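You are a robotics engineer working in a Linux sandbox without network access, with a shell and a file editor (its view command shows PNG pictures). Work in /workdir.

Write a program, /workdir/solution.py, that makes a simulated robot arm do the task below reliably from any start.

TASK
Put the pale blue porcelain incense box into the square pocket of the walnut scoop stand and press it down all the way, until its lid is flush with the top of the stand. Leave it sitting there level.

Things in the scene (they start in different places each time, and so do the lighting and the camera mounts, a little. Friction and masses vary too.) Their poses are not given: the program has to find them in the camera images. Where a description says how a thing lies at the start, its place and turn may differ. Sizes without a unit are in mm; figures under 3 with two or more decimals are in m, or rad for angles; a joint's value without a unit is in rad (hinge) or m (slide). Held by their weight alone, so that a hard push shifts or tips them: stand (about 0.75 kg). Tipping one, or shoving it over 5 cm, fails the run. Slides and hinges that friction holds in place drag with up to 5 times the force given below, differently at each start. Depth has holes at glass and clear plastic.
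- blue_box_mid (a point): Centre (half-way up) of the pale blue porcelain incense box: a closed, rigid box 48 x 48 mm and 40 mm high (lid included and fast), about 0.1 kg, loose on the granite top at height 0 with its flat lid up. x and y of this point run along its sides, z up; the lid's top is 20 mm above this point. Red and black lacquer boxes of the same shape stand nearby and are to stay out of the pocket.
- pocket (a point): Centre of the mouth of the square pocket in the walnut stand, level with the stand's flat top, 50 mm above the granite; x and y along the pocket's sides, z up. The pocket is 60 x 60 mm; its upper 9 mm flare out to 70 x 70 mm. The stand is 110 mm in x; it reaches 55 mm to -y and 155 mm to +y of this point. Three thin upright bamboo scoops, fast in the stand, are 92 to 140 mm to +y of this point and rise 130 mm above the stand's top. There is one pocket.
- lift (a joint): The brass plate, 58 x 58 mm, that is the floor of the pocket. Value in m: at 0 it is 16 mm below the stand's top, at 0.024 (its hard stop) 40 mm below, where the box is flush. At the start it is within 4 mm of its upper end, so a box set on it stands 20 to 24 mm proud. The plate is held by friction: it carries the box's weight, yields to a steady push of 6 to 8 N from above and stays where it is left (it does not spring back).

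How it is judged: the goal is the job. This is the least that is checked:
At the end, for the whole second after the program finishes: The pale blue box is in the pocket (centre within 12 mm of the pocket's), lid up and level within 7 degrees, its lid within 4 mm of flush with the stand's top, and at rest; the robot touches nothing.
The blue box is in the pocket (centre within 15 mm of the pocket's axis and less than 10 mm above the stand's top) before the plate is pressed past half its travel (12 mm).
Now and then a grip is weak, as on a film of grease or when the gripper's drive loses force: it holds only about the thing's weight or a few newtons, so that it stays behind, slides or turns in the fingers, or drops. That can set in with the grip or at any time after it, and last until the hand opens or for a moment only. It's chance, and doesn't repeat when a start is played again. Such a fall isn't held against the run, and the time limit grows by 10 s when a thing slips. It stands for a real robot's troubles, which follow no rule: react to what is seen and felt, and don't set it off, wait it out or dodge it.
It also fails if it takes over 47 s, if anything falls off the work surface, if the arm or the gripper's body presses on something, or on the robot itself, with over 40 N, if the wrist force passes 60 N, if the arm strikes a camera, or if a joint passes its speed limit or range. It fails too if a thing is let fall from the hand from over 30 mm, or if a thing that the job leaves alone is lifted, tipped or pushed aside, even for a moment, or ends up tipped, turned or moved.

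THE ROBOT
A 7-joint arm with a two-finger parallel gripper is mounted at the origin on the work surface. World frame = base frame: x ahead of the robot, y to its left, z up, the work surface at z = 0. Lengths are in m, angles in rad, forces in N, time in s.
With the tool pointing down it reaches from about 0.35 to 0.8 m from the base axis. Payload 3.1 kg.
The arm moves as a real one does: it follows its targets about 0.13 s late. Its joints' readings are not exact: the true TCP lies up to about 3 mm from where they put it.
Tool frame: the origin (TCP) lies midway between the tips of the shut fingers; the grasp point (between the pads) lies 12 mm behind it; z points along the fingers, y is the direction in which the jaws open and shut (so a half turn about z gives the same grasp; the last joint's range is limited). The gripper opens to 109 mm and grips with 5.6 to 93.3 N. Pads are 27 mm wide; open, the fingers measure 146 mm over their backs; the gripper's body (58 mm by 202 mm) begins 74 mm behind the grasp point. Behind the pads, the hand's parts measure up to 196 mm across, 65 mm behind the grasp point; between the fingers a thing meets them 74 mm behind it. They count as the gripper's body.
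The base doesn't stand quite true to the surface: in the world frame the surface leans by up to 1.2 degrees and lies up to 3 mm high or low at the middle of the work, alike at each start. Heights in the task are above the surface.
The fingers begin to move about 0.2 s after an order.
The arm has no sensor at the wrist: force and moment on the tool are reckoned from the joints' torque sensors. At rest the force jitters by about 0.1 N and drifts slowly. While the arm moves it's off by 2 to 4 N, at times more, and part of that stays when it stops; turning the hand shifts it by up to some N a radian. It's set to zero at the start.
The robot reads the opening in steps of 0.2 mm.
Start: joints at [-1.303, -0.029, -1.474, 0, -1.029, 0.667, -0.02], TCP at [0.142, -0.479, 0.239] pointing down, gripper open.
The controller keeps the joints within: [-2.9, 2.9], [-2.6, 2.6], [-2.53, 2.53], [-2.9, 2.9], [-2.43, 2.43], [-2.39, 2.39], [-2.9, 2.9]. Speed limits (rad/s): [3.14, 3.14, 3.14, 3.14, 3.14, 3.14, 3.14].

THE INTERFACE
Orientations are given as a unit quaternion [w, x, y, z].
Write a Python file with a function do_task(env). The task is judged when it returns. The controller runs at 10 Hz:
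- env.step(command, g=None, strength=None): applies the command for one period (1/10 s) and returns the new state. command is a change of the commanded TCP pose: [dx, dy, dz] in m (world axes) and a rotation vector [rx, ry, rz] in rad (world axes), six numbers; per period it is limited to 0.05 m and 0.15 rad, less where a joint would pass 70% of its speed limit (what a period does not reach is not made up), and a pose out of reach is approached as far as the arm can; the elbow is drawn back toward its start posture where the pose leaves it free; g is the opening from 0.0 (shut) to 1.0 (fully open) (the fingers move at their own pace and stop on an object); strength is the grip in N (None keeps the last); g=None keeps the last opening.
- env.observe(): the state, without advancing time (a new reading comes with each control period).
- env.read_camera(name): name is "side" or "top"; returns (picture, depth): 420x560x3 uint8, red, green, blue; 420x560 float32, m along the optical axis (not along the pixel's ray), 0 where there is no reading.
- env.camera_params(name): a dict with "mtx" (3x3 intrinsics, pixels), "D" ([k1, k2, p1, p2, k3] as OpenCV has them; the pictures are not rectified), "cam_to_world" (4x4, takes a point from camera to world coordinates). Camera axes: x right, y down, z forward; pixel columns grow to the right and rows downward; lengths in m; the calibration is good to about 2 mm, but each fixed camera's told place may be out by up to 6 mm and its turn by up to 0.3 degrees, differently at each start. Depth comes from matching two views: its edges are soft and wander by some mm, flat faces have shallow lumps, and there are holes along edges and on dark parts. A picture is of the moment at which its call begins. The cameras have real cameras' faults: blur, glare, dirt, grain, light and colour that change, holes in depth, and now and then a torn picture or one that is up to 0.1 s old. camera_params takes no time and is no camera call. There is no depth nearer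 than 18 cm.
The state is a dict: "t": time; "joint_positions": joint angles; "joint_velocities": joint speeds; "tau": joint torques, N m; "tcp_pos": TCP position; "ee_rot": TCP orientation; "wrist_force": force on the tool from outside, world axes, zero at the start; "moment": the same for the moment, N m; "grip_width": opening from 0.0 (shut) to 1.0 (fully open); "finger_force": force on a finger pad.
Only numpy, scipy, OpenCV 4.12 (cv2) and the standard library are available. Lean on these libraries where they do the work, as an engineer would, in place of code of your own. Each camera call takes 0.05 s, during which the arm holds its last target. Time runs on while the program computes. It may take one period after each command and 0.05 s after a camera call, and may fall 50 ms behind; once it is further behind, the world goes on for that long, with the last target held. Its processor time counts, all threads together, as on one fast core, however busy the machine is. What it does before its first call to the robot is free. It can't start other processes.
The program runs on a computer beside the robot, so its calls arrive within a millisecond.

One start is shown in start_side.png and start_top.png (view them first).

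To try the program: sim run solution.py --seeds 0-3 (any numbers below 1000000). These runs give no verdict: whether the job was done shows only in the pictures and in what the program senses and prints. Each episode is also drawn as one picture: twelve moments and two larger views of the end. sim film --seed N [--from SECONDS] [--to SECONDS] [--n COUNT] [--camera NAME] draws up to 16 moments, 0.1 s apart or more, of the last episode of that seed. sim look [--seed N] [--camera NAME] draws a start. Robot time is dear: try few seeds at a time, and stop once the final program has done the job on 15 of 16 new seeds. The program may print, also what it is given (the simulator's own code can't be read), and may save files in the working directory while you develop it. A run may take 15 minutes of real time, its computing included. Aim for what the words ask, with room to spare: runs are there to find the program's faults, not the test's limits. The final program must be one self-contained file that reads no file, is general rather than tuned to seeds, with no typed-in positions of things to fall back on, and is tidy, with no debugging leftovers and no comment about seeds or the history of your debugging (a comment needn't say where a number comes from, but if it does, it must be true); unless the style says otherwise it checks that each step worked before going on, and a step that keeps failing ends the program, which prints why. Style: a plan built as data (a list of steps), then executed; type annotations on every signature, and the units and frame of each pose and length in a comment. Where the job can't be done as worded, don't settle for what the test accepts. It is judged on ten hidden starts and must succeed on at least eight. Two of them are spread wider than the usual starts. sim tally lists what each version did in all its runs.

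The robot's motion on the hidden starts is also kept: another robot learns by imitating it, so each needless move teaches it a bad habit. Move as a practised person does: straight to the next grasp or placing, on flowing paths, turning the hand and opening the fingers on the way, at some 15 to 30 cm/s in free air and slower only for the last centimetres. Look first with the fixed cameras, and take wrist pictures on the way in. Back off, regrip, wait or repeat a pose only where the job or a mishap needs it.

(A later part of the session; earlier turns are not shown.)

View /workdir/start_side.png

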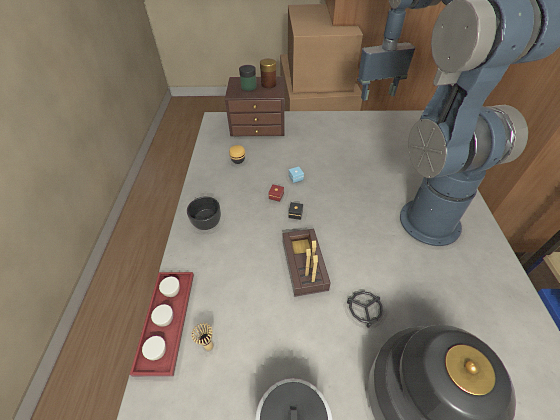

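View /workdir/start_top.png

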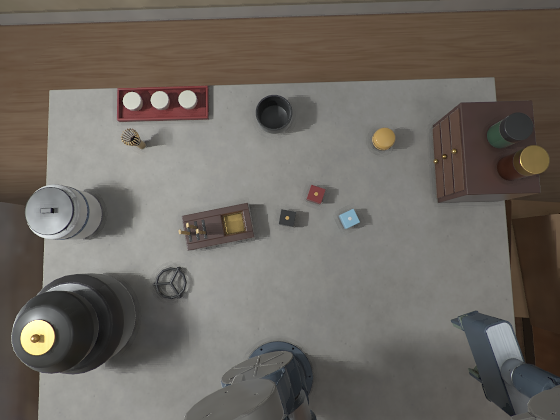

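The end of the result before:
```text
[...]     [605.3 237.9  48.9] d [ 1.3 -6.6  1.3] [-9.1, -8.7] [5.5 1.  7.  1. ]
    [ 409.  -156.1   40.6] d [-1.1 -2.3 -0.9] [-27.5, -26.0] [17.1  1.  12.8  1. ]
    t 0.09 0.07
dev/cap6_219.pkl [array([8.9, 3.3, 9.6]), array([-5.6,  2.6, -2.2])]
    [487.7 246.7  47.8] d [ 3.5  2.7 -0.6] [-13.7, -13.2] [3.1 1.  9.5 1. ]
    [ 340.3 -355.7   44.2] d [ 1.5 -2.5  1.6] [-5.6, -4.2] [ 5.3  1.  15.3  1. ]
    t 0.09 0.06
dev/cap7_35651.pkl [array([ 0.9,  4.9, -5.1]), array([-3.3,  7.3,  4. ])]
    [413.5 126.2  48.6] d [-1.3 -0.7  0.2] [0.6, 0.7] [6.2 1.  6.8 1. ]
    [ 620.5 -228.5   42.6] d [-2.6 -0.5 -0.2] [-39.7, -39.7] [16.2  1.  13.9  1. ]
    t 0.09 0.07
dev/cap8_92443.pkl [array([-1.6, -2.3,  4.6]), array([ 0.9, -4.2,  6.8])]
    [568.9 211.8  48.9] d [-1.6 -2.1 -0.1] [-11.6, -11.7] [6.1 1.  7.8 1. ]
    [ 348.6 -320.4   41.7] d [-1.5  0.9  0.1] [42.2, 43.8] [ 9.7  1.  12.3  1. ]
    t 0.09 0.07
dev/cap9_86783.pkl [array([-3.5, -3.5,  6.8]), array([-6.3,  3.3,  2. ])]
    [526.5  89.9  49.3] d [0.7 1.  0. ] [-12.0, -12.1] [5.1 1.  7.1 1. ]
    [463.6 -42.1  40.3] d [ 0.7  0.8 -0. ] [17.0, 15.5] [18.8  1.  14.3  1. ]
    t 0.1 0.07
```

```bash
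cd /workdir; cp solution.py dev/part1.py; cat > dev/exp1.py <<'E'
def hand_rotation(yaw):
    return Rotation.from_euler("xz", [np.pi, yaw + np.pi / 2])
def timed_path(points, end_speed, turn_angle):
    n=len(points)
    curve=BSpline(np.r_[0,0,np.linspace(0,1,n-1),1,1],np.array(points),2)(np.linspace(0,1,300))
    ds=np.linalg.norm(np.diff(curve,axis=0),axis=1); s=np.r_[0,np.cumsum(ds)]
    v=np.minimum(CRUISE,np.sqrt(np.minimum(0.02**2+2*ACCELERATION*s,end_speed**2+ACCELERATION*(s[-1]-s))))
    t=np.r_[0,np.cumsum(ds/((v[1:]+v[:-1])/2))]
    ts=np.linspace(0,t[-1],int(np.ceil(t[-1]/PERIOD))+1)[1:]
    return np.array([np.interp(ts,t,c) for c in curve.T]).T
def do_task(env):
    cs=[Camera(env,n) for n in ('top','side')]
    for c in cs: c.capture(); c.register()
    pocket=find_pocket(cs); box=find_box(cs); print(pocket,box)
    st=env.observe(); S={'p':st['tcp_pos'].copy(),'R':Rotation.from_quat(st['ee_rot'],scalar_first=True)}
    jaw=S['R'].apply([0,1,0]); S['yaw']=np.arctan2(jaw[1],jaw[0])
    def step(p,yaw,g=None,k=None):
        R=hand_rotation(yaw)
        st=env.step(np.r_[p-S['p'],(R*S['R'].inv()).as_rotvec()],g=None if g is None else g/FULL_OPENING,strength=k)
        S.update(p=p.copy(),R=R,yaw=yaw,st=st)
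        print('%.2f'%st['t'],(p*1e3).round(1),((st['tcp_pos']-p)*1e3).round(1),np.degrees((Rotation.from_quat(st['ee_rot'],scalar_first=True)*R.inv()).as_rotvec()).round(1),st['wrist_force'].round(1),round(st['grip_width']*109,1),round(st['finger_force'],1))
        return st
    def go(pts,yaw,g=None):
        P=timed_path([S['p']]+pts,0.03,0); y0=S['yaw']
        for i,p in enumerate(P):
            u=np.clip(((i+1)/len(P)-.15)/.6,0,1); step(p,y0+(yaw-y0)*u*u*(3-2*u),g)
    def hold(n,g=None,k=None):
        for i in range(n): step(S['p'],S['yaw'],g,k)
        print(S['st']['joint_positions'].round(2))
    np.set_printoptions(suppress=True)
    py=wrap(pocket.yaw,np.pi); gy=py+wrap(box.yaw-py,np.pi/2)
    G=box.pos-GRIP_DEPTH*UP
    go([G+.11*UP,G+.03*UP,G],gy,.074); hold(6); hold(9,0,40)
    Q=pocket.pos+(BOX_HEIGHT-GRIP_DEPTH-.012)*UP
    go([G+.03*UP,G+.085*UP,Q+.047*UP,Q+.01*UP,Q],py); hold(4)
    f0=S['st']['wrist_force'][2]
    for i in range(10):
        if step(S['p']-.001*UP,py)['wrist_force'][2]-f0>4: break
    hold(3); hold(5,.064); go([S['p']+.012*UP,S['p']+.026*UP],py); hold(10,0)
    f0=S['st']['wrist_force'][2]
    for i in range(50):
        if step(S['p']-.001*UP,py)['wrist_force'][2]-f0>30: break
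    hold(5); go([S['p']+.03*UP,S['p']+.08*UP],py); hold(3)
E
cat dev/part1.py dev/exp1.py > dev/run.py; sim run dev/run.py --seeds 0
```

```text
seed 0: ran (17.49 s, 0.19 s of it while the program computed)
  peaks (forces smoothed over 0.04 s; joint_speed as a share of its limit): {'wrist_N': 38.66, 'joint_speed': 0.44}
  printed:
    Pose(pos=array([0.50433675, 0.09836317, 0.04926201]), yaw=np.float64(6.0408853470952035)) Pose(pos=array([ 0.61843071, -0.17587851,  0.04072331]), yaw=np.float64(-0.7661333333333334))
    0.59 [ 146.7 -474.1  233.5] [-4.7 -3.2  1. ] [ 0.5  0.1 -0.1] [-0.7 -0.2 -0.3] 109.1 0.0
    0.69 [ 154.6 -469.1  231.8] [-9.  -7.   2.9] [-0.  -0.  -0.1] [-1.2 -0.4 -0.5] 109.1 0.0
    0.79 [ 168.1 -460.6  229. ] [-14.9 -11.5   6.5] [-0.4 -0.1 -0.1] [-1.6  0.5  0.2] 96.5 0.0
    0.89 [ 186.1 -449.2  225.2] [-20.5 -15.5   8.4] [-0.6 -0.1 -0.1] [-1.3 -0.3 -0.2] 78.8 0.0
    0.99 [ 208.2 -435.2  220.4] [-25.4 -18.5   9.4] [-0.5 -0.1  0. ] [-0.   0.2 -0.8] 74.5 0.0
    1.09 [ 230.8 -420.9  215.5] [-26.9 -19.6  10. ] [-0.5 -0.1  0.9] [-0.9 -0.4 -0.4] 74.0 0.0
    1.19 [ 253.4 -406.6  210.5] [-26.9 -19.5  10.2] [-0.5 -0.1  2. ] [-0.4  0.8 -0.6] 74.0 0.0
    1.29 [ 276.  -392.4  205.5] [-27.  -19.1  10.3] [-0.5 -0.1  3.1] [-1.1 -1.   0.8] 74.0 0.0
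    1.39 [ 298.6 -378.1  200.4] [-27.4 -18.4  10.8] [-0.5 -0.   4. ] [-0.7  1.4 -2.2] 74.0 0.0
    1.49 [ 321.2 -363.8  195.2] [-27.1 -19.   11.6] [-0.6 -0.   4.8] [ 0.2 -0.2 -0.8] 74.0 0.0
    1.59 [ 343.7 -349.6  189.9] [-27.3 -18.7  11.4] [-0.5  0.   5.4] [ 0.   0.5 -0.1] 74.0 0.0
    1.69 [ 366.3 -335.3  184.6] [-28.  -17.9  10.5] [-0.4  0.2  5.8] [-0.4  0.2 -1.5] 74.0 0.0
    1.79 [ 388.8 -321.1  179.1] [-28.1 -17.9  10.5] [-0.4  0.2  6.1] [ 1.1  0.1 -1.1] 74.0 0.0
    1.89 [ 411.3 -306.8  173.5] [-27.8 -18.3  10.7] [-0.5  0.2  6.3] [ 1.5  0.2 -1.1] 74.0 0.0
    1.99 [ 433.8 -292.6  167.7] [-27.6 -18.4  10.7] [-0.5  0.2  6.3] [ 2.1 -0.1 -1.4] 74.0 0.0
    2.09 [ 456.2 -278.4  161.8] [-27.8 -18.3  10.8] [-0.4  0.3  6.1] [ 0.8 -0.7 -1.9] 74.0 0.0
    2.19 [ 478.6 -264.3  155.6] [-27.9 -18.2  10.8] [-0.4  0.4  5.8] [ 2.1 -1.3 -0.5] 74.0 0.0
    2.29 [ 500.9 -250.2  149.2] [-28.  -18.1  11. ] [-0.3  0.4  5.3] [ 0.5 -0.6 -0.5] 74.0 0.0
    2.39 [ 523.2 -236.1  142.4] [-28.1 -18.2  11.2] [-0.3  0.5  4.7] [ 1.3 -1.9 -1.8] 74.0 0.0
    2.49 [ 545.4 -222.1  135.2] [-28.2 -18.2  11.5] [-0.3  0.6  3.9] [ 2.3 -2.9 -2.1] 74.0 0.0
    2.59 [ 567.4 -208.2  127.3] [-28.2 -18.2  12. ] [-0.3  0.6  3. ] [ 2.9 -1.9 -0.5] 74.0 0.0
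    2.69 [ 588.7 -194.7  118.4] [-27.7 -17.8  12.9] [-0.3  0.7  1.9] [ 1.9 -2.9 -0.8] 74.0 0.0
    2.79 [ 607.2 -183.   108.4] [-24.9 -16.   13.9] [-0.3  0.7  0.8] [ 2.6 -2.  -0.2] 74.0 0.0
    2.89 [ 618.4 -175.9   93.2] [-17.  -11.   18.6] [-0.3  0.6  0.4] [ 3.8 -2.1  0.3] 74.0 0.0
    2.99 [ 618.4 -175.9   74.7] [-4.  -2.4 23. ] [-0.3  0.6  0.3] [ 5.2 -0.9  0.3] 74.0 0.0
    3.09 [ 618.4 -175.9   59. ] [-2.1  0.3 20.6] [-0.2  0.8  0.3] [ 4.6 -1.1 -1.8] 74.0 0.0
    3.19 [ 618.4 -175.9   46.2] [-2.2 -0.8 18.5] [-0.3  0.8  0.1] [ 3.3 -3.3 -1.1] 74.0 0.0
    3.29 [ 618.4 -175.9   36.2] [-0.9 -1.7 16.7] [-0.3  0.6  0. ] [ 2.8 -2.6  0.1] 74.0 0.0
    3.39 [ 618.4 -175.9   29.1] [-0.5 -2.2 13.8] [-0.3  0.5 -0. ] [ 2.3 -2.8 -0.2] 74.0 0.0
    3.49 [ 618.4 -175.9   24.7] [-0.5 -2.3 10.2] [-0.3  0.5 -0. ] [ 1.  -1.8 -0. ] 74.0 0.0
    3.59 [ 618.4 -175.9   24.7] [-0.4 -2.3  5.3] [-0.3  0.5 -0. ] [ 1.6 -1.4 -0.8] 74.0 0.0
    3.69 [ 618.4 -175.9   24.7] [-0.5 -2.3  4.1] [-0.3  0.5 -0. ] [ 1.1 -1.9 -1.2] 74.0 0.0
    3.79 [ 618.4 -175.9   24.7] [ 0.6 -2.6  4.7] [-0.4  0.4 -0. ] [ 1.9 -2.2 -0.6] 74.0 0.0
    3.89 [ 618.4 -175.9   24.7] [-0.1 -2.5  4.2] [-0.4  0.5 -0. ] [ 1.3 -2.2 -1.3] 74.0 0.0
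    3.99 [ 618.4 -175.9   24.7] [ 0.6 -2.7  4.6] [-0.4  0.4 -0. ] [ 1.4 -2.1 -0.5] 74.0 0.0
    4.09 [ 618.4 -175.9   24.7] [ 0.4 -2.6  4.3] [-0.4  0.4 -0. ] [ 1.4 -1.6 -0.9] 74.0 0.0
    [-0.29  0.55 -1.27 -0.01 -0.72  0.6   2.05]
    4.19 [ 618.4 -175.9   24.7] [-0.2 -2.4  3.8] [-0.4  0.5 -0. ] [ 1.4 -1.7 -0.8] 74.0 0.0
    4.29 [ 618.4 -175.9   24.7] [-0.2 -2.5  3.7] [-0.4  0.5 -0. ] [ 1.8 -1.7 -0.9] 74.0 0.0
    4.39 [ 618.4 -175.9   24.7] [-0.  -2.5  3.9] [-0.4  0.5 -0. ] [ 1.7 -1.9 -1. ] 61.7 0.0
    4.49 [ 618.4 -175.9   24.7] [-0.1 -2.4  4. ] [-0.4  0.5 -0. ] [ 1.7 -2.  -1.3] 47.4 40.0
    4.59 [ 618.4 -175.9   24.7] [-0.1 -2.4  4. ] [-0.4  0.5 -0. ] [ 1.7 -1.8 -0.6] 47.4 40.0
    4.69 [ 618.4 -175.9   24.7] [-0.1 -2.5  4. ] [-0.4  0.5 -0. ] [ 1.7 -1.7 -0.6] 47.4 40.0
    4.79 [ 618.4 -175.9   24.7] [-0.1 -2.4  4. ] [-0.4  0.5 -0. ] [ 1.7 -1.8 -0.6] 47.4 40.0
    4.89 [ 618.4 -175.9   24.7] [-0.1 -2.4  4. ] [-0.4  0.5 -0. ] [ 1.7 -1.7 -0.7] 47.4 40.0
    4.99 [ 618.4 -175.9   24.7] [-0.1 -2.4  4. ] [-0.4  0.5 -0. ] [ 1.7 -1.9 -0.6] 47.4 40.0
    [-0.29  0.55 -1.27 -0.01 -0.73  0.6   2.05]
    5.09 [ 618.4 -175.9   29.7] [-0.1 -2.4 -1. ] [-0.4  0.5 -0. ] [ 2.2 -2.  -2.1] 47.4 40.0
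    5.19 [ 618.4 -175.9   40.5] [ -1.7  -1.8 -10.4] [-0.3  0.7 -0. ] [ 1.5 -2.9 -3.3] 47.4 40.0
    5.29 [ 618.4 -175.9   57.3] [ -2.6  -1.5 -17.7] [-0.2  0.8 -0. ] [ 1.9 -2.2 -3.8] 47.4 40.0
    5.39 [ 618.4 -175.9   80.1] [ -0.5  -2.2 -22.7] [-0.3  0.6 -0.5] [ 3.2 -2.  -3.1] 47.4 40.0
    5.49 [ 611.6 -159.4   97.9] [  7.5 -19.  -18.2] [-0.4  0.3 -1.8] [ 4.1 -5.2 -2.1] 47.4 40.0
    5.59 [ 601.1 -134.3  103.9] [ 15.1 -33.8  -3.7] [-0.6 -0.1 -3. ] [ 2.9 -5.1 -0.9] 47.4 40.0
    5.69 [ 590.5 -108.8  106.9] [ 17.4 -36.3   5. ] [-0.5 -0.2 -3.8] [ 3.  -4.4 -0.9] 47.4 40.0
    5.79 [579.9 -83.1 108.4] [ 16.  -35.3   6.7] [-0.5  0.  -4.3] [ 2.6 -1.6 -2.3] 47.4 40.0
    5.89 [569.2 -57.5 109. ] [ 15.8 -34.8   7.9] [-0.5  0.  -4.6] [ 3.5 -2.5 -2. ] 47.4 40.0
    5.99 [558.5 -31.8 108.9] [ 16.1 -34.6   9. ] [-0.5 -0.1 -4.7] [ 2.4 -0.9 -1.4] 47.4 40.0
    6.09 [547.8  -6.1 108.5] [ 16.1 -34.4   9.6] [-0.5 -0.1 -4.5] [ 2.4 -0.6 -3.9] 47.4 40.0
    6.19 [537.2  19.4 107.6] [ 16.2 -34.   10.3] [-0.5 -0.1 -4.1] [ 2.8 -2.2 -1.7] 47.4 40.0
    6.29 [527.5  42.6 106.1] [ 15.4 -31.6  11.2] [-0.5 -0.2 -3.4] [ 2.2 -0.2 -2. ] 47.4 40.0
    6.39 [519.  63. 104.] [ 14.2 -28.1  12.1] [-0.5 -0.2 -2.4] [ 2.2 -1.2 -1.5] 47.4 40.0
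    6.49 [511.7  80.6 100.8] [ 12.7 -24.4  13.4] [-0.4 -0.3 -1.2] [ 1.1 -0.4 -0.9] 47.4 40.0
    6.59 [505.9  94.7  95.3] [ 11.2 -20.1  15.9] [-0.4 -0.3 -0.3] [ 1.   0.  -1.1] 47.4 40.0
    6.69 [504.3  98.4  83.5] [ 6.9 -8.9 22.8] [-0.4 -0.3  0.1] [ 1.   2.3 -0.7] 47.4 40.0
    6.79 [504.3  98.4  73.2] [ 3.9 -2.6 22.5] [-0.4 -0.3  0.1] [ 0.5  0.9 -1. ] 47.4 40.0
    6.89 [504.3  98.4  65.7] [ 0.6 -2.6 15.8] [-0.5  0.1 -0. ] [ 0.8  0.8 -1.9] 47.4 40.0
    6.99 [504.3  98.4  61.3] [-1.2 -2.8 10. ] [-0.5  0.4 -0.1] [ 0.3  0.4 -2.6] 47.4 40.0
    7.09 [504.3  98.4  61.3] [-0.5 -2.9  5. ] [-0.5  0.3 -0.1] [ 0.6 -0.2 -2.6] 47.4 40.0
    7.19 [504.3  98.4  61.3] [-0.3 -2.7  4.1] [-0.5  0.3 -0.1] [ 0.2  0.3 -1.8] 47.4 40.0
    7.29 [504.3  98.4  61.3] [ 0.9 -2.8  4.5] [-0.5  0.1 -0.1] [ 1.3  0.3 -1.9] 47.4 40.0
    7.39 [504.3  98.4  61.3] [ 0.4 -2.8  4.2] [-0.5  0.2 -0.1] [ 0.9 -0.2 -2.1] 47.4 40.0
    [ 0.18  0.14 -1.67 -0.01 -0.89  0.45  1.99]
    7.49 [504.3  98.4  60.3] [ 0.4 -2.6  5.1] [-0.5  0.2 -0. ] [ 1.2 -0.2 -2. ] 47.4 40.0
    7.59 [504.3  98.4  59.3] [ 0.3 -2.4  5.6] [-0.5  0.2 -0. ] [ 1.4  0.1 -2.2] 47.4 40.0
    7.69 [504.3  98.4  58.3] [ 0.4 -2.3  5.9] [-0.5  0.2 -0. ] [ 1.9  0.3 -2.1] 47.4 40.0
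    7.79 [504.3  98.4  57.3] [ 0.2 -2.3  5.7] [-0.5  0.2 -0. ] [ 2.   0.6 -2.3] 47.4 40.0
    7.89 [504.3  98.4  56.3] [-0.1 -2.3  5.4] [-0.5  0.2 -0. ] [ 2.2  0.3 -2. ] 47.4 40.0
    7.99 [504.3  98.4  55.3] [-0.  -2.3  5.3] [-0.5  0.2 -0. ] [ 2.2  0.1 -2. ] 47.4 40.0
    8.09 [504.3  98.4  54.3] [-0.  -2.3  5.3] [-0.5  0.2 -0. ] [ 2.4  0.6 -1.8] 47.4 40.0
    8.19 [504.3  98.4  53.3] [-0.  -2.3  5.2] [-0.5  0.2 -0. ] [ 2.4  0.3 -1.6] 47.4 40.0
    8.29 [504.3  98.4  52.3] [-0.  -2.3  5.2] [-0.5  0.2 -0. ] [ 2.  -0.1  3.4] 47.4 40.0
    8.39 [504.3  98.4  52.3] [ 0.2 -2.3  5.2] [-0.5  0.2 -0. ] [ 0.7 -0.5  7.5] 47.4 40.0
    8.49 [504.3  98.4  52.3] [ 0.2 -2.3  5.2] [-0.5  0.2 -0. ] [ 0.5 -0.5  8.1] 47.4 40.0
    8.59 [504.3  98.4  52.3] [ 0.2 -2.3  5.2] [-0.5  0.2 -0. ] [ 0.3 -0.5  8.5] 47.4 40.0
    [ 0.18  0.15 -1.68 -0.01 -0.88  0.44  1.99]
    8.69 [504.3  98.4  52.3] [ 0.3 -2.3  5.2] [-0.5  0.2 -0. ] [ 0.1 -0.6  8.9] 47.4 40.0
    8.79 [504.3  98.4  52.3] [ 0.3 -2.3  5.2] [-0.5  0.2 -0. ] [ 0.1 -0.6  9.1] 47.4 40.0
    8.89 [504.3  98.4  52.3] [ 0.3 -2.3  4. ] [-0.5  0.2 -0. ] [ 1.5  0.2 -0.3] 59.1 0.0
    8.99 [504.3  98.4  52.3] [ 0.3 -2.3  3.9] [-0.5  0.2 -0. ] [ 1.7 -0.3  0.3] 63.5 0.0
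    9.09 [504.3  98.4  52.3] [ 0.3 -2.3  3.8] [-0.5  0.2 -0. ] [ 1.3 -0.5 -0. ] 63.9 0.0
    [ 0.18  0.15 -1.68 -0.01 -0.88  0.44  1.99]
    9.19 [504.3  98.4  57.1] [ 0.2 -2.3 -1. ] [-0.5  0.2 -0. ] [ 1.5 -0.7  0.1] 63.9 0.0
    9.29 [504.3  98.4  66.5] [-1.9 -2.6 -8.6] [-0.6  0.5 -0. ] [ 1.5 -0.7 -1.3] 63.9 0.0
    9.39 [504.3  98.4  73.8] [-1.6 -2.7 -7.3] [-0.6  0.4 -0. ] [ 1.  -0.  -1.6] 63.9 0.0
    9.49 [504.3  98.4  78.3] [ 1.8 -2.1 -1.4] [-0.5 -0.  -0. ] [ 2.3 -1.  -1. ] 63.9 0.0
    9.59 [504.3  98.4  78.3] [ 1.6 -2.1  3.9] [-0.5  0.  -0. ] [ 1.2 -1.1 -0.5] 63.9 0.0
    9.69 [504.3  98.4  78.3] [ 0.7 -2.2  4.4] [-0.5  0.1 -0. ] [ 1.7 -1.6 -1.1] 63.9 0.0
    9.79 [504.3  98.4  78.3] [-0.2 -2.4  4.1] [-0.6  0.2 -0. ] [ 1.1 -1.8 -1.3] 51.6 0.0
    9.89 [504.3  98.4  78.3] [ 0.2 -2.4  4.4] [-0.5  0.2 -0. ] [ 1.6 -2.  -0.2] 32.3 0.0
    9.99 [504.3  98.4  78.3] [-0.1 -2.4  4.1] [-0.6  0.2 -0. ] [ 1.4 -2.2 -0.3] 12.4 0.0
    10.09 [504.3  98.4  78.3] [ 0.2 -2.3  4.4] [-0.5  0.2 -0. ] [ 1.6 -1.6  0.2] 1.6 0.0
    10.19 [504.3  98.4  78.3] [-0.2 -2.4  4.1] [-0.6  0.2 -0. ] [ 1.7 -1.5 -0. ] 0.5 0.0
    10.29 [504.3  98.4  78.3] [ 0.  -2.4  4.3] [-0.6  0.2 -0. ] [ 2.  -1.8  0. ] 0.5 0.0
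    10.39 [504.3  98.4  78.3] [-0.2 -2.4  4.2] [-0.6  0.2 -0. ] [ 1.7 -1.7 -0.2] 0.5 0.0
    10.49 [504.3  98.4  78.3] [ 0.  -2.3  4.3] [-0.5  0.2 -0. ] [ 1.9 -1.6  0. ] 0.5 0.0
    [ 0.18  0.12 -1.65 -0.01 -0.9   0.47  1.99]
    10.59 [504.3  98.4  77.3] [ 0.  -2.4  5.1] [-0.6  0.2 -0. ] [ 1.8 -1.4  0.1] 0.5 0.0
    10.69 [504.3  98.4  76.3] [ 0.2 -2.3  5.6] [-0.6  0.2 -0. ] [ 2.1 -1.4  0.5] 0.5 0.0
    10.79 [504.3  98.4  75.3] [-0.7 -2.5  5.3] [-0.6  0.3 -0. ] [ 1.4 -1.4  0.6] 0.5 0.0
    10.89 [504.3  98.4  74.3] [-0.6 -2.5  5.1] [-0.6  0.3 -0. ] [ 1.5 -1.1  1.1] 0.5 0.0
    10.99 [504.3  98.4  73.3] [-0.3 -2.4  5.2] [-0.6  0.3 -0. ] [ 1.7 -0.9  0.4] 0.5 0.0
    11.09 [504.3  98.4  72.3] [-0.2 -2.4  5.3] [-0.6  0.3 -0. ] [ 1.4 -1.   0.3] 0.5 0.0
    11.19 [504.3  98.4  71.3] [-0.1 -2.4  5.2] [-0.6  0.2 -0. ] [ 1.1 -1.1  0. ] 0.5 0.0
    11.29 [504.3  98.4  70.3] [-0.1 -2.4  5.2] [-0.6  0.2 -0. ] [ 0.6 -1.4 -0.3] 0.5 0.0
    11.39 [504.3  98.4  69.3] [-0.1 -2.4  5.2] [-0.6  0.2 -0. ] [ 0.6 -1.1 -0.2] 0.5 0.0
    11.49 [504.3  98.4  68.3] [-0.1 -2.4  5.2] [-0.6  0.2  0. ] [ 0.6 -1.1 -0.5] 0.5 0.0
    11.59 [504.3  98.4  67.3] [-0.1 -2.4  5.2] [-0.6  0.2  0. ] [ 0.9 -0.7 -0.2] 0.5 0.0
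    11.69 [504.3  98.4  66.3] [-0.  -2.4  5.2] [-0.6  0.2  0. ] [ 0.8 -0.9 -0.1] 0.5 0.0
    11.79 [504.3  98.4  65.3] [-0.  -2.3  5.2] [-0.5  0.2  0. ] [ 1.3 -0.8 -0.5] 0.5 0.0
    11.89 [504.3  98.4  64.3] [-0.  -2.3  5.2] [-0.6  0.2  0. ] [ 1.8 -1.  -0.6] 0.5 0.0
    11.99 [504.3  98.4  63.3] [-0.  -2.4  5.2] [-0.6  0.2 -0. ] [ 1.9 -0.8 -0.6] 0.5 0.0
    12.09 [504.3  98.4  62.3] [ 0.2 -2.4  5.7] [-0.6  0.2 -0. ] [ 1.5 -1.3  7.2] 0.5 4.2
    12.19 [504.3  98.4  61.3] [ 0.2 -2.3  6.6] [-0.6  0.2 -0. ] [-0.2 -1.4  8.9] 0.5 4.7
    12.29 [504.3  98.4  60.3] [ 0.2 -2.3  6.6] [-0.6  0.2  0. ] [-0.6 -1.   8.8] 0.5 4.7
    12.39 [504.3  98.4  59.3] [ 0.2 -2.4  6.6] [-0.6  0.2  0. ] [-0.8 -1.   9.2] 0.5 4.7
    12.49 [504.3  98.4  58.3] [ 0.2 -2.4  6.6] [-0.6  0.2 -0. ] [-0.2 -1.   9.3] 0.5 4.7
    12.59 [504.3  98.4  57.3] [ 0.2 -2.4  6.6] [-0.6  0.2 -0. ] [-0.2 -0.8  9.2] 0.5 4.7
    12.69 [504.3  98.4  56.3] [ 0.2 -2.4  6.6] [-0.6  0.2 -0. ] [-0.2 -0.9  9. ] 0.5 4.7
    12.79 [504.3  98.4  55.3] [ 0.2 -2.4  6.5] [-0.6  0.2  0. ] [ 0.2 -0.5  9.1] 0.5 4.7
    12.89 [504.3  98.4  54.3] [ 0.2 -2.4  6.6] [-0.6  0.2  0. ] [ 0.2 -1.   9.3] 0.5 4.7
    12.99 [504.3  98.4  53.3] [ 0.2 -2.4  6.6] [-0.6  0.2 -0. ] [ 0.3 -1.4  9.5] 0.5 4.7
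    13.09 [504.3  98.4  52.3] [ 0.2 -2.4  6.5] [-0.6  0.2  0. ] [ 0.5 -1.3  9.6] 0.5 4.7
    13.19 [504.3  98.4  51.3] [ 0.2 -2.4  6.5] [-0.6  0.2  0. ] [ 0.5 -1.3  9.7] 0.5 4.7
    13.29 [504.3  98.4  50.3] [ 0.2 -2.4  6.6] [-0.6  0.2  0. ] [ 0.1 -2.   9.5] 0.5 4.7
    13.39 [504.3  98.4  49.3] [ 0.2 -2.4  6.5] [-0.6  0.2 -0. ] [-0.3 -2.   9.7] 0.5 4.7
    13.49 [504.3  98.4  48.3] [ 0.2 -2.5  6.5] [-0.6  0.2 -0. ] [-1.1 -1.6  9.6] 0.5 4.7
    13.59 [504.3  98.4  47.3] [ 0.2 -2.4  6.5] [-0.6  0.2 -0. ] [-0.6 -1.6  9.6] 0.5 4.7
    13.69 [504.3  98.4  46.3] [ 0.4 -2.4  6.6] [-0.6  0.2 -0. ] [-0.5 -1.6  9.6] 0.5 4.7
    13.79 [504.3  98.4  45.3] [ 0.4 -2.3  6.6] [-0.6  0.2  0. ] [-0.3 -1.6  9.3] 0.5 4.7
    13.89 [504.3  98.4  44.3] [ 0.4 -2.3  6.6] [-0.6  0.2 -0. ] [-0.3 -1.1  9.6] 0.5 4.7
    13.99 [504.3  98.4  43.3] [ 0.4 -2.4  6.6] [-0.6  0.2  0. ] [-0.9 -1.2  9.9] 0.5 4.7
    14.09 [504.3  98.4  42.3] [ 0.4 -2.4  6.6] [-0.6  0.2  0. ] [-0.9 -1.2  9.5] 0.5 4.7
    14.19 [504.3  98.4  41.3] [ 0.4 -2.4  6.6] [-0.6  0.2 -0. ] [-0.8 -1.4  9.9] 0.5 4.7
    14.29 [504.3  98.4  40.3] [ 0.3 -2.4  6.6] [-0.6  0.2 -0. ] [-1.2 -1.5 16.4] 0.5 8.8
    14.39 [504.3  98.4  39.3] [ 0.6 -2.3  7.5] [-0.6  0.2  0. ] [-2.7 -1.5 18.1] 0.5 9.0
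    14.49 [504.3  98.4  38.3] [ 0.6 -2.3  8.5] [-0.6  0.2  0. ] [-4.1 -1.8 24.8] 0.5 12.3
    14.59 [504.3  98.4  37.3] [ 0.7 -2.3  9.4] [-0.6  0.2 -0. ] [-5.7 -2.  31.3] 0.5 15.6
    14.69 [504.3  98.4  37.3] [ 0.7 -2.3  9.4] [-0.6  0.3 -0. ] [-7.  -2.2 36.8] 0.5 18.4
    14.79 [504.3  98.4  37.3] [ 0.7 -2.3  9.4] [-0.6  0.3 -0. ] [-7.3 -2.3 37.7] 0.5 18.9
    14.89 [504.3  98.4  37.3] [ 0.9 -2.3  9.4] [-0.6  0.2 -0. ] [-6.8 -2.1 36.9] 0.5 18.4
    14.99 [504.3  98.4  37.3] [ 1.8 -2.   9.4] [-0.5  0.1 -0. ] [-5.6 -1.4 35.2] 0.5 17.7
    15.09 [504.3  98.4  37.3] [ 1.8 -2.   9.4] [-0.5  0.1 -0. ] [-5.8 -1.5 35.4] 0.5 17.8
    [ 0.18  0.16 -1.69 -0.01 -0.86  0.43  1.99]
    15.19 [504.3  98.4  42. ] [ 1.8 -2.   4.7] [-0.5  0.1 -0. ] [-5.8 -1.4 35.3] 0.5 17.8
    15.29 [504.3  98.4  52.3] [ 1.7 -2.  -5.5] [-0.5  0.1 -0. ] [ 0.1 -0.8  9.9] 0.5 5.3
    15.39 [504.3  98.4  67.9] [ -2.7  -2.7 -17.3] [-0.6  0.6 -0. ] [-0.4 -0.9 -3.7] 0.5 0.0
    15.49 [504.3  98.4  83.4] [ -1.9  -2.7 -17.6] [-0.6  0.5 -0. ] [-0.4 -1.  -1.5] 0.5 0.0
    15.59 [504.3  98.4  96. ] [  2.   -2.1 -11.5] [-0.5 -0.  -0. ] [ 2.6 -1.4 -0.6] 0.5 0.0
    15.69 [504.3  98.4 105.9] [ 2.  -2.  -7.4] [-0.5 -0.1 -0. ] [ 3.5  0.2 -0.7] 0.5 0.0
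    15.79 [504.3  98.4 113. ] [ 0.8 -2.2 -4.8] [-0.5  0.1 -0. ] [ 2.2  0.5 -1.6] 0.5 0.0
    15.89 [504.3  98.4 117.3] [ 0.3 -2.4 -2. ] [-0.6  0.2 -0. ] [ 0.9  0.4 -0.9] 0.5 0.0
    15.99 [504.3  98.4 117.3] [ 0.3 -2.4  2.6] [-0.6  0.2 -0. ] [ 0.9  0.9 -0.7] 0.5 0.0
    16.09 [504.3  98.4 117.3] [ 0.3 -2.4  3.8] [-0.6  0.2 -0. ] [ 1.5  1.  -0.8] 0.5 0.0
    16.19 [504.3  98.4 117.3] [-0.7 -2.6  3.3] [-0.6  0.3 -0. ] [ 1.2  0.6 -1.5] 0.5 0.0
    [ 0.18  0.08 -1.61 -0.01 -0.94  0.52  1.99]
seed 0 drawn, picture: /workdir/pics/film_11_0.png
1 run
```

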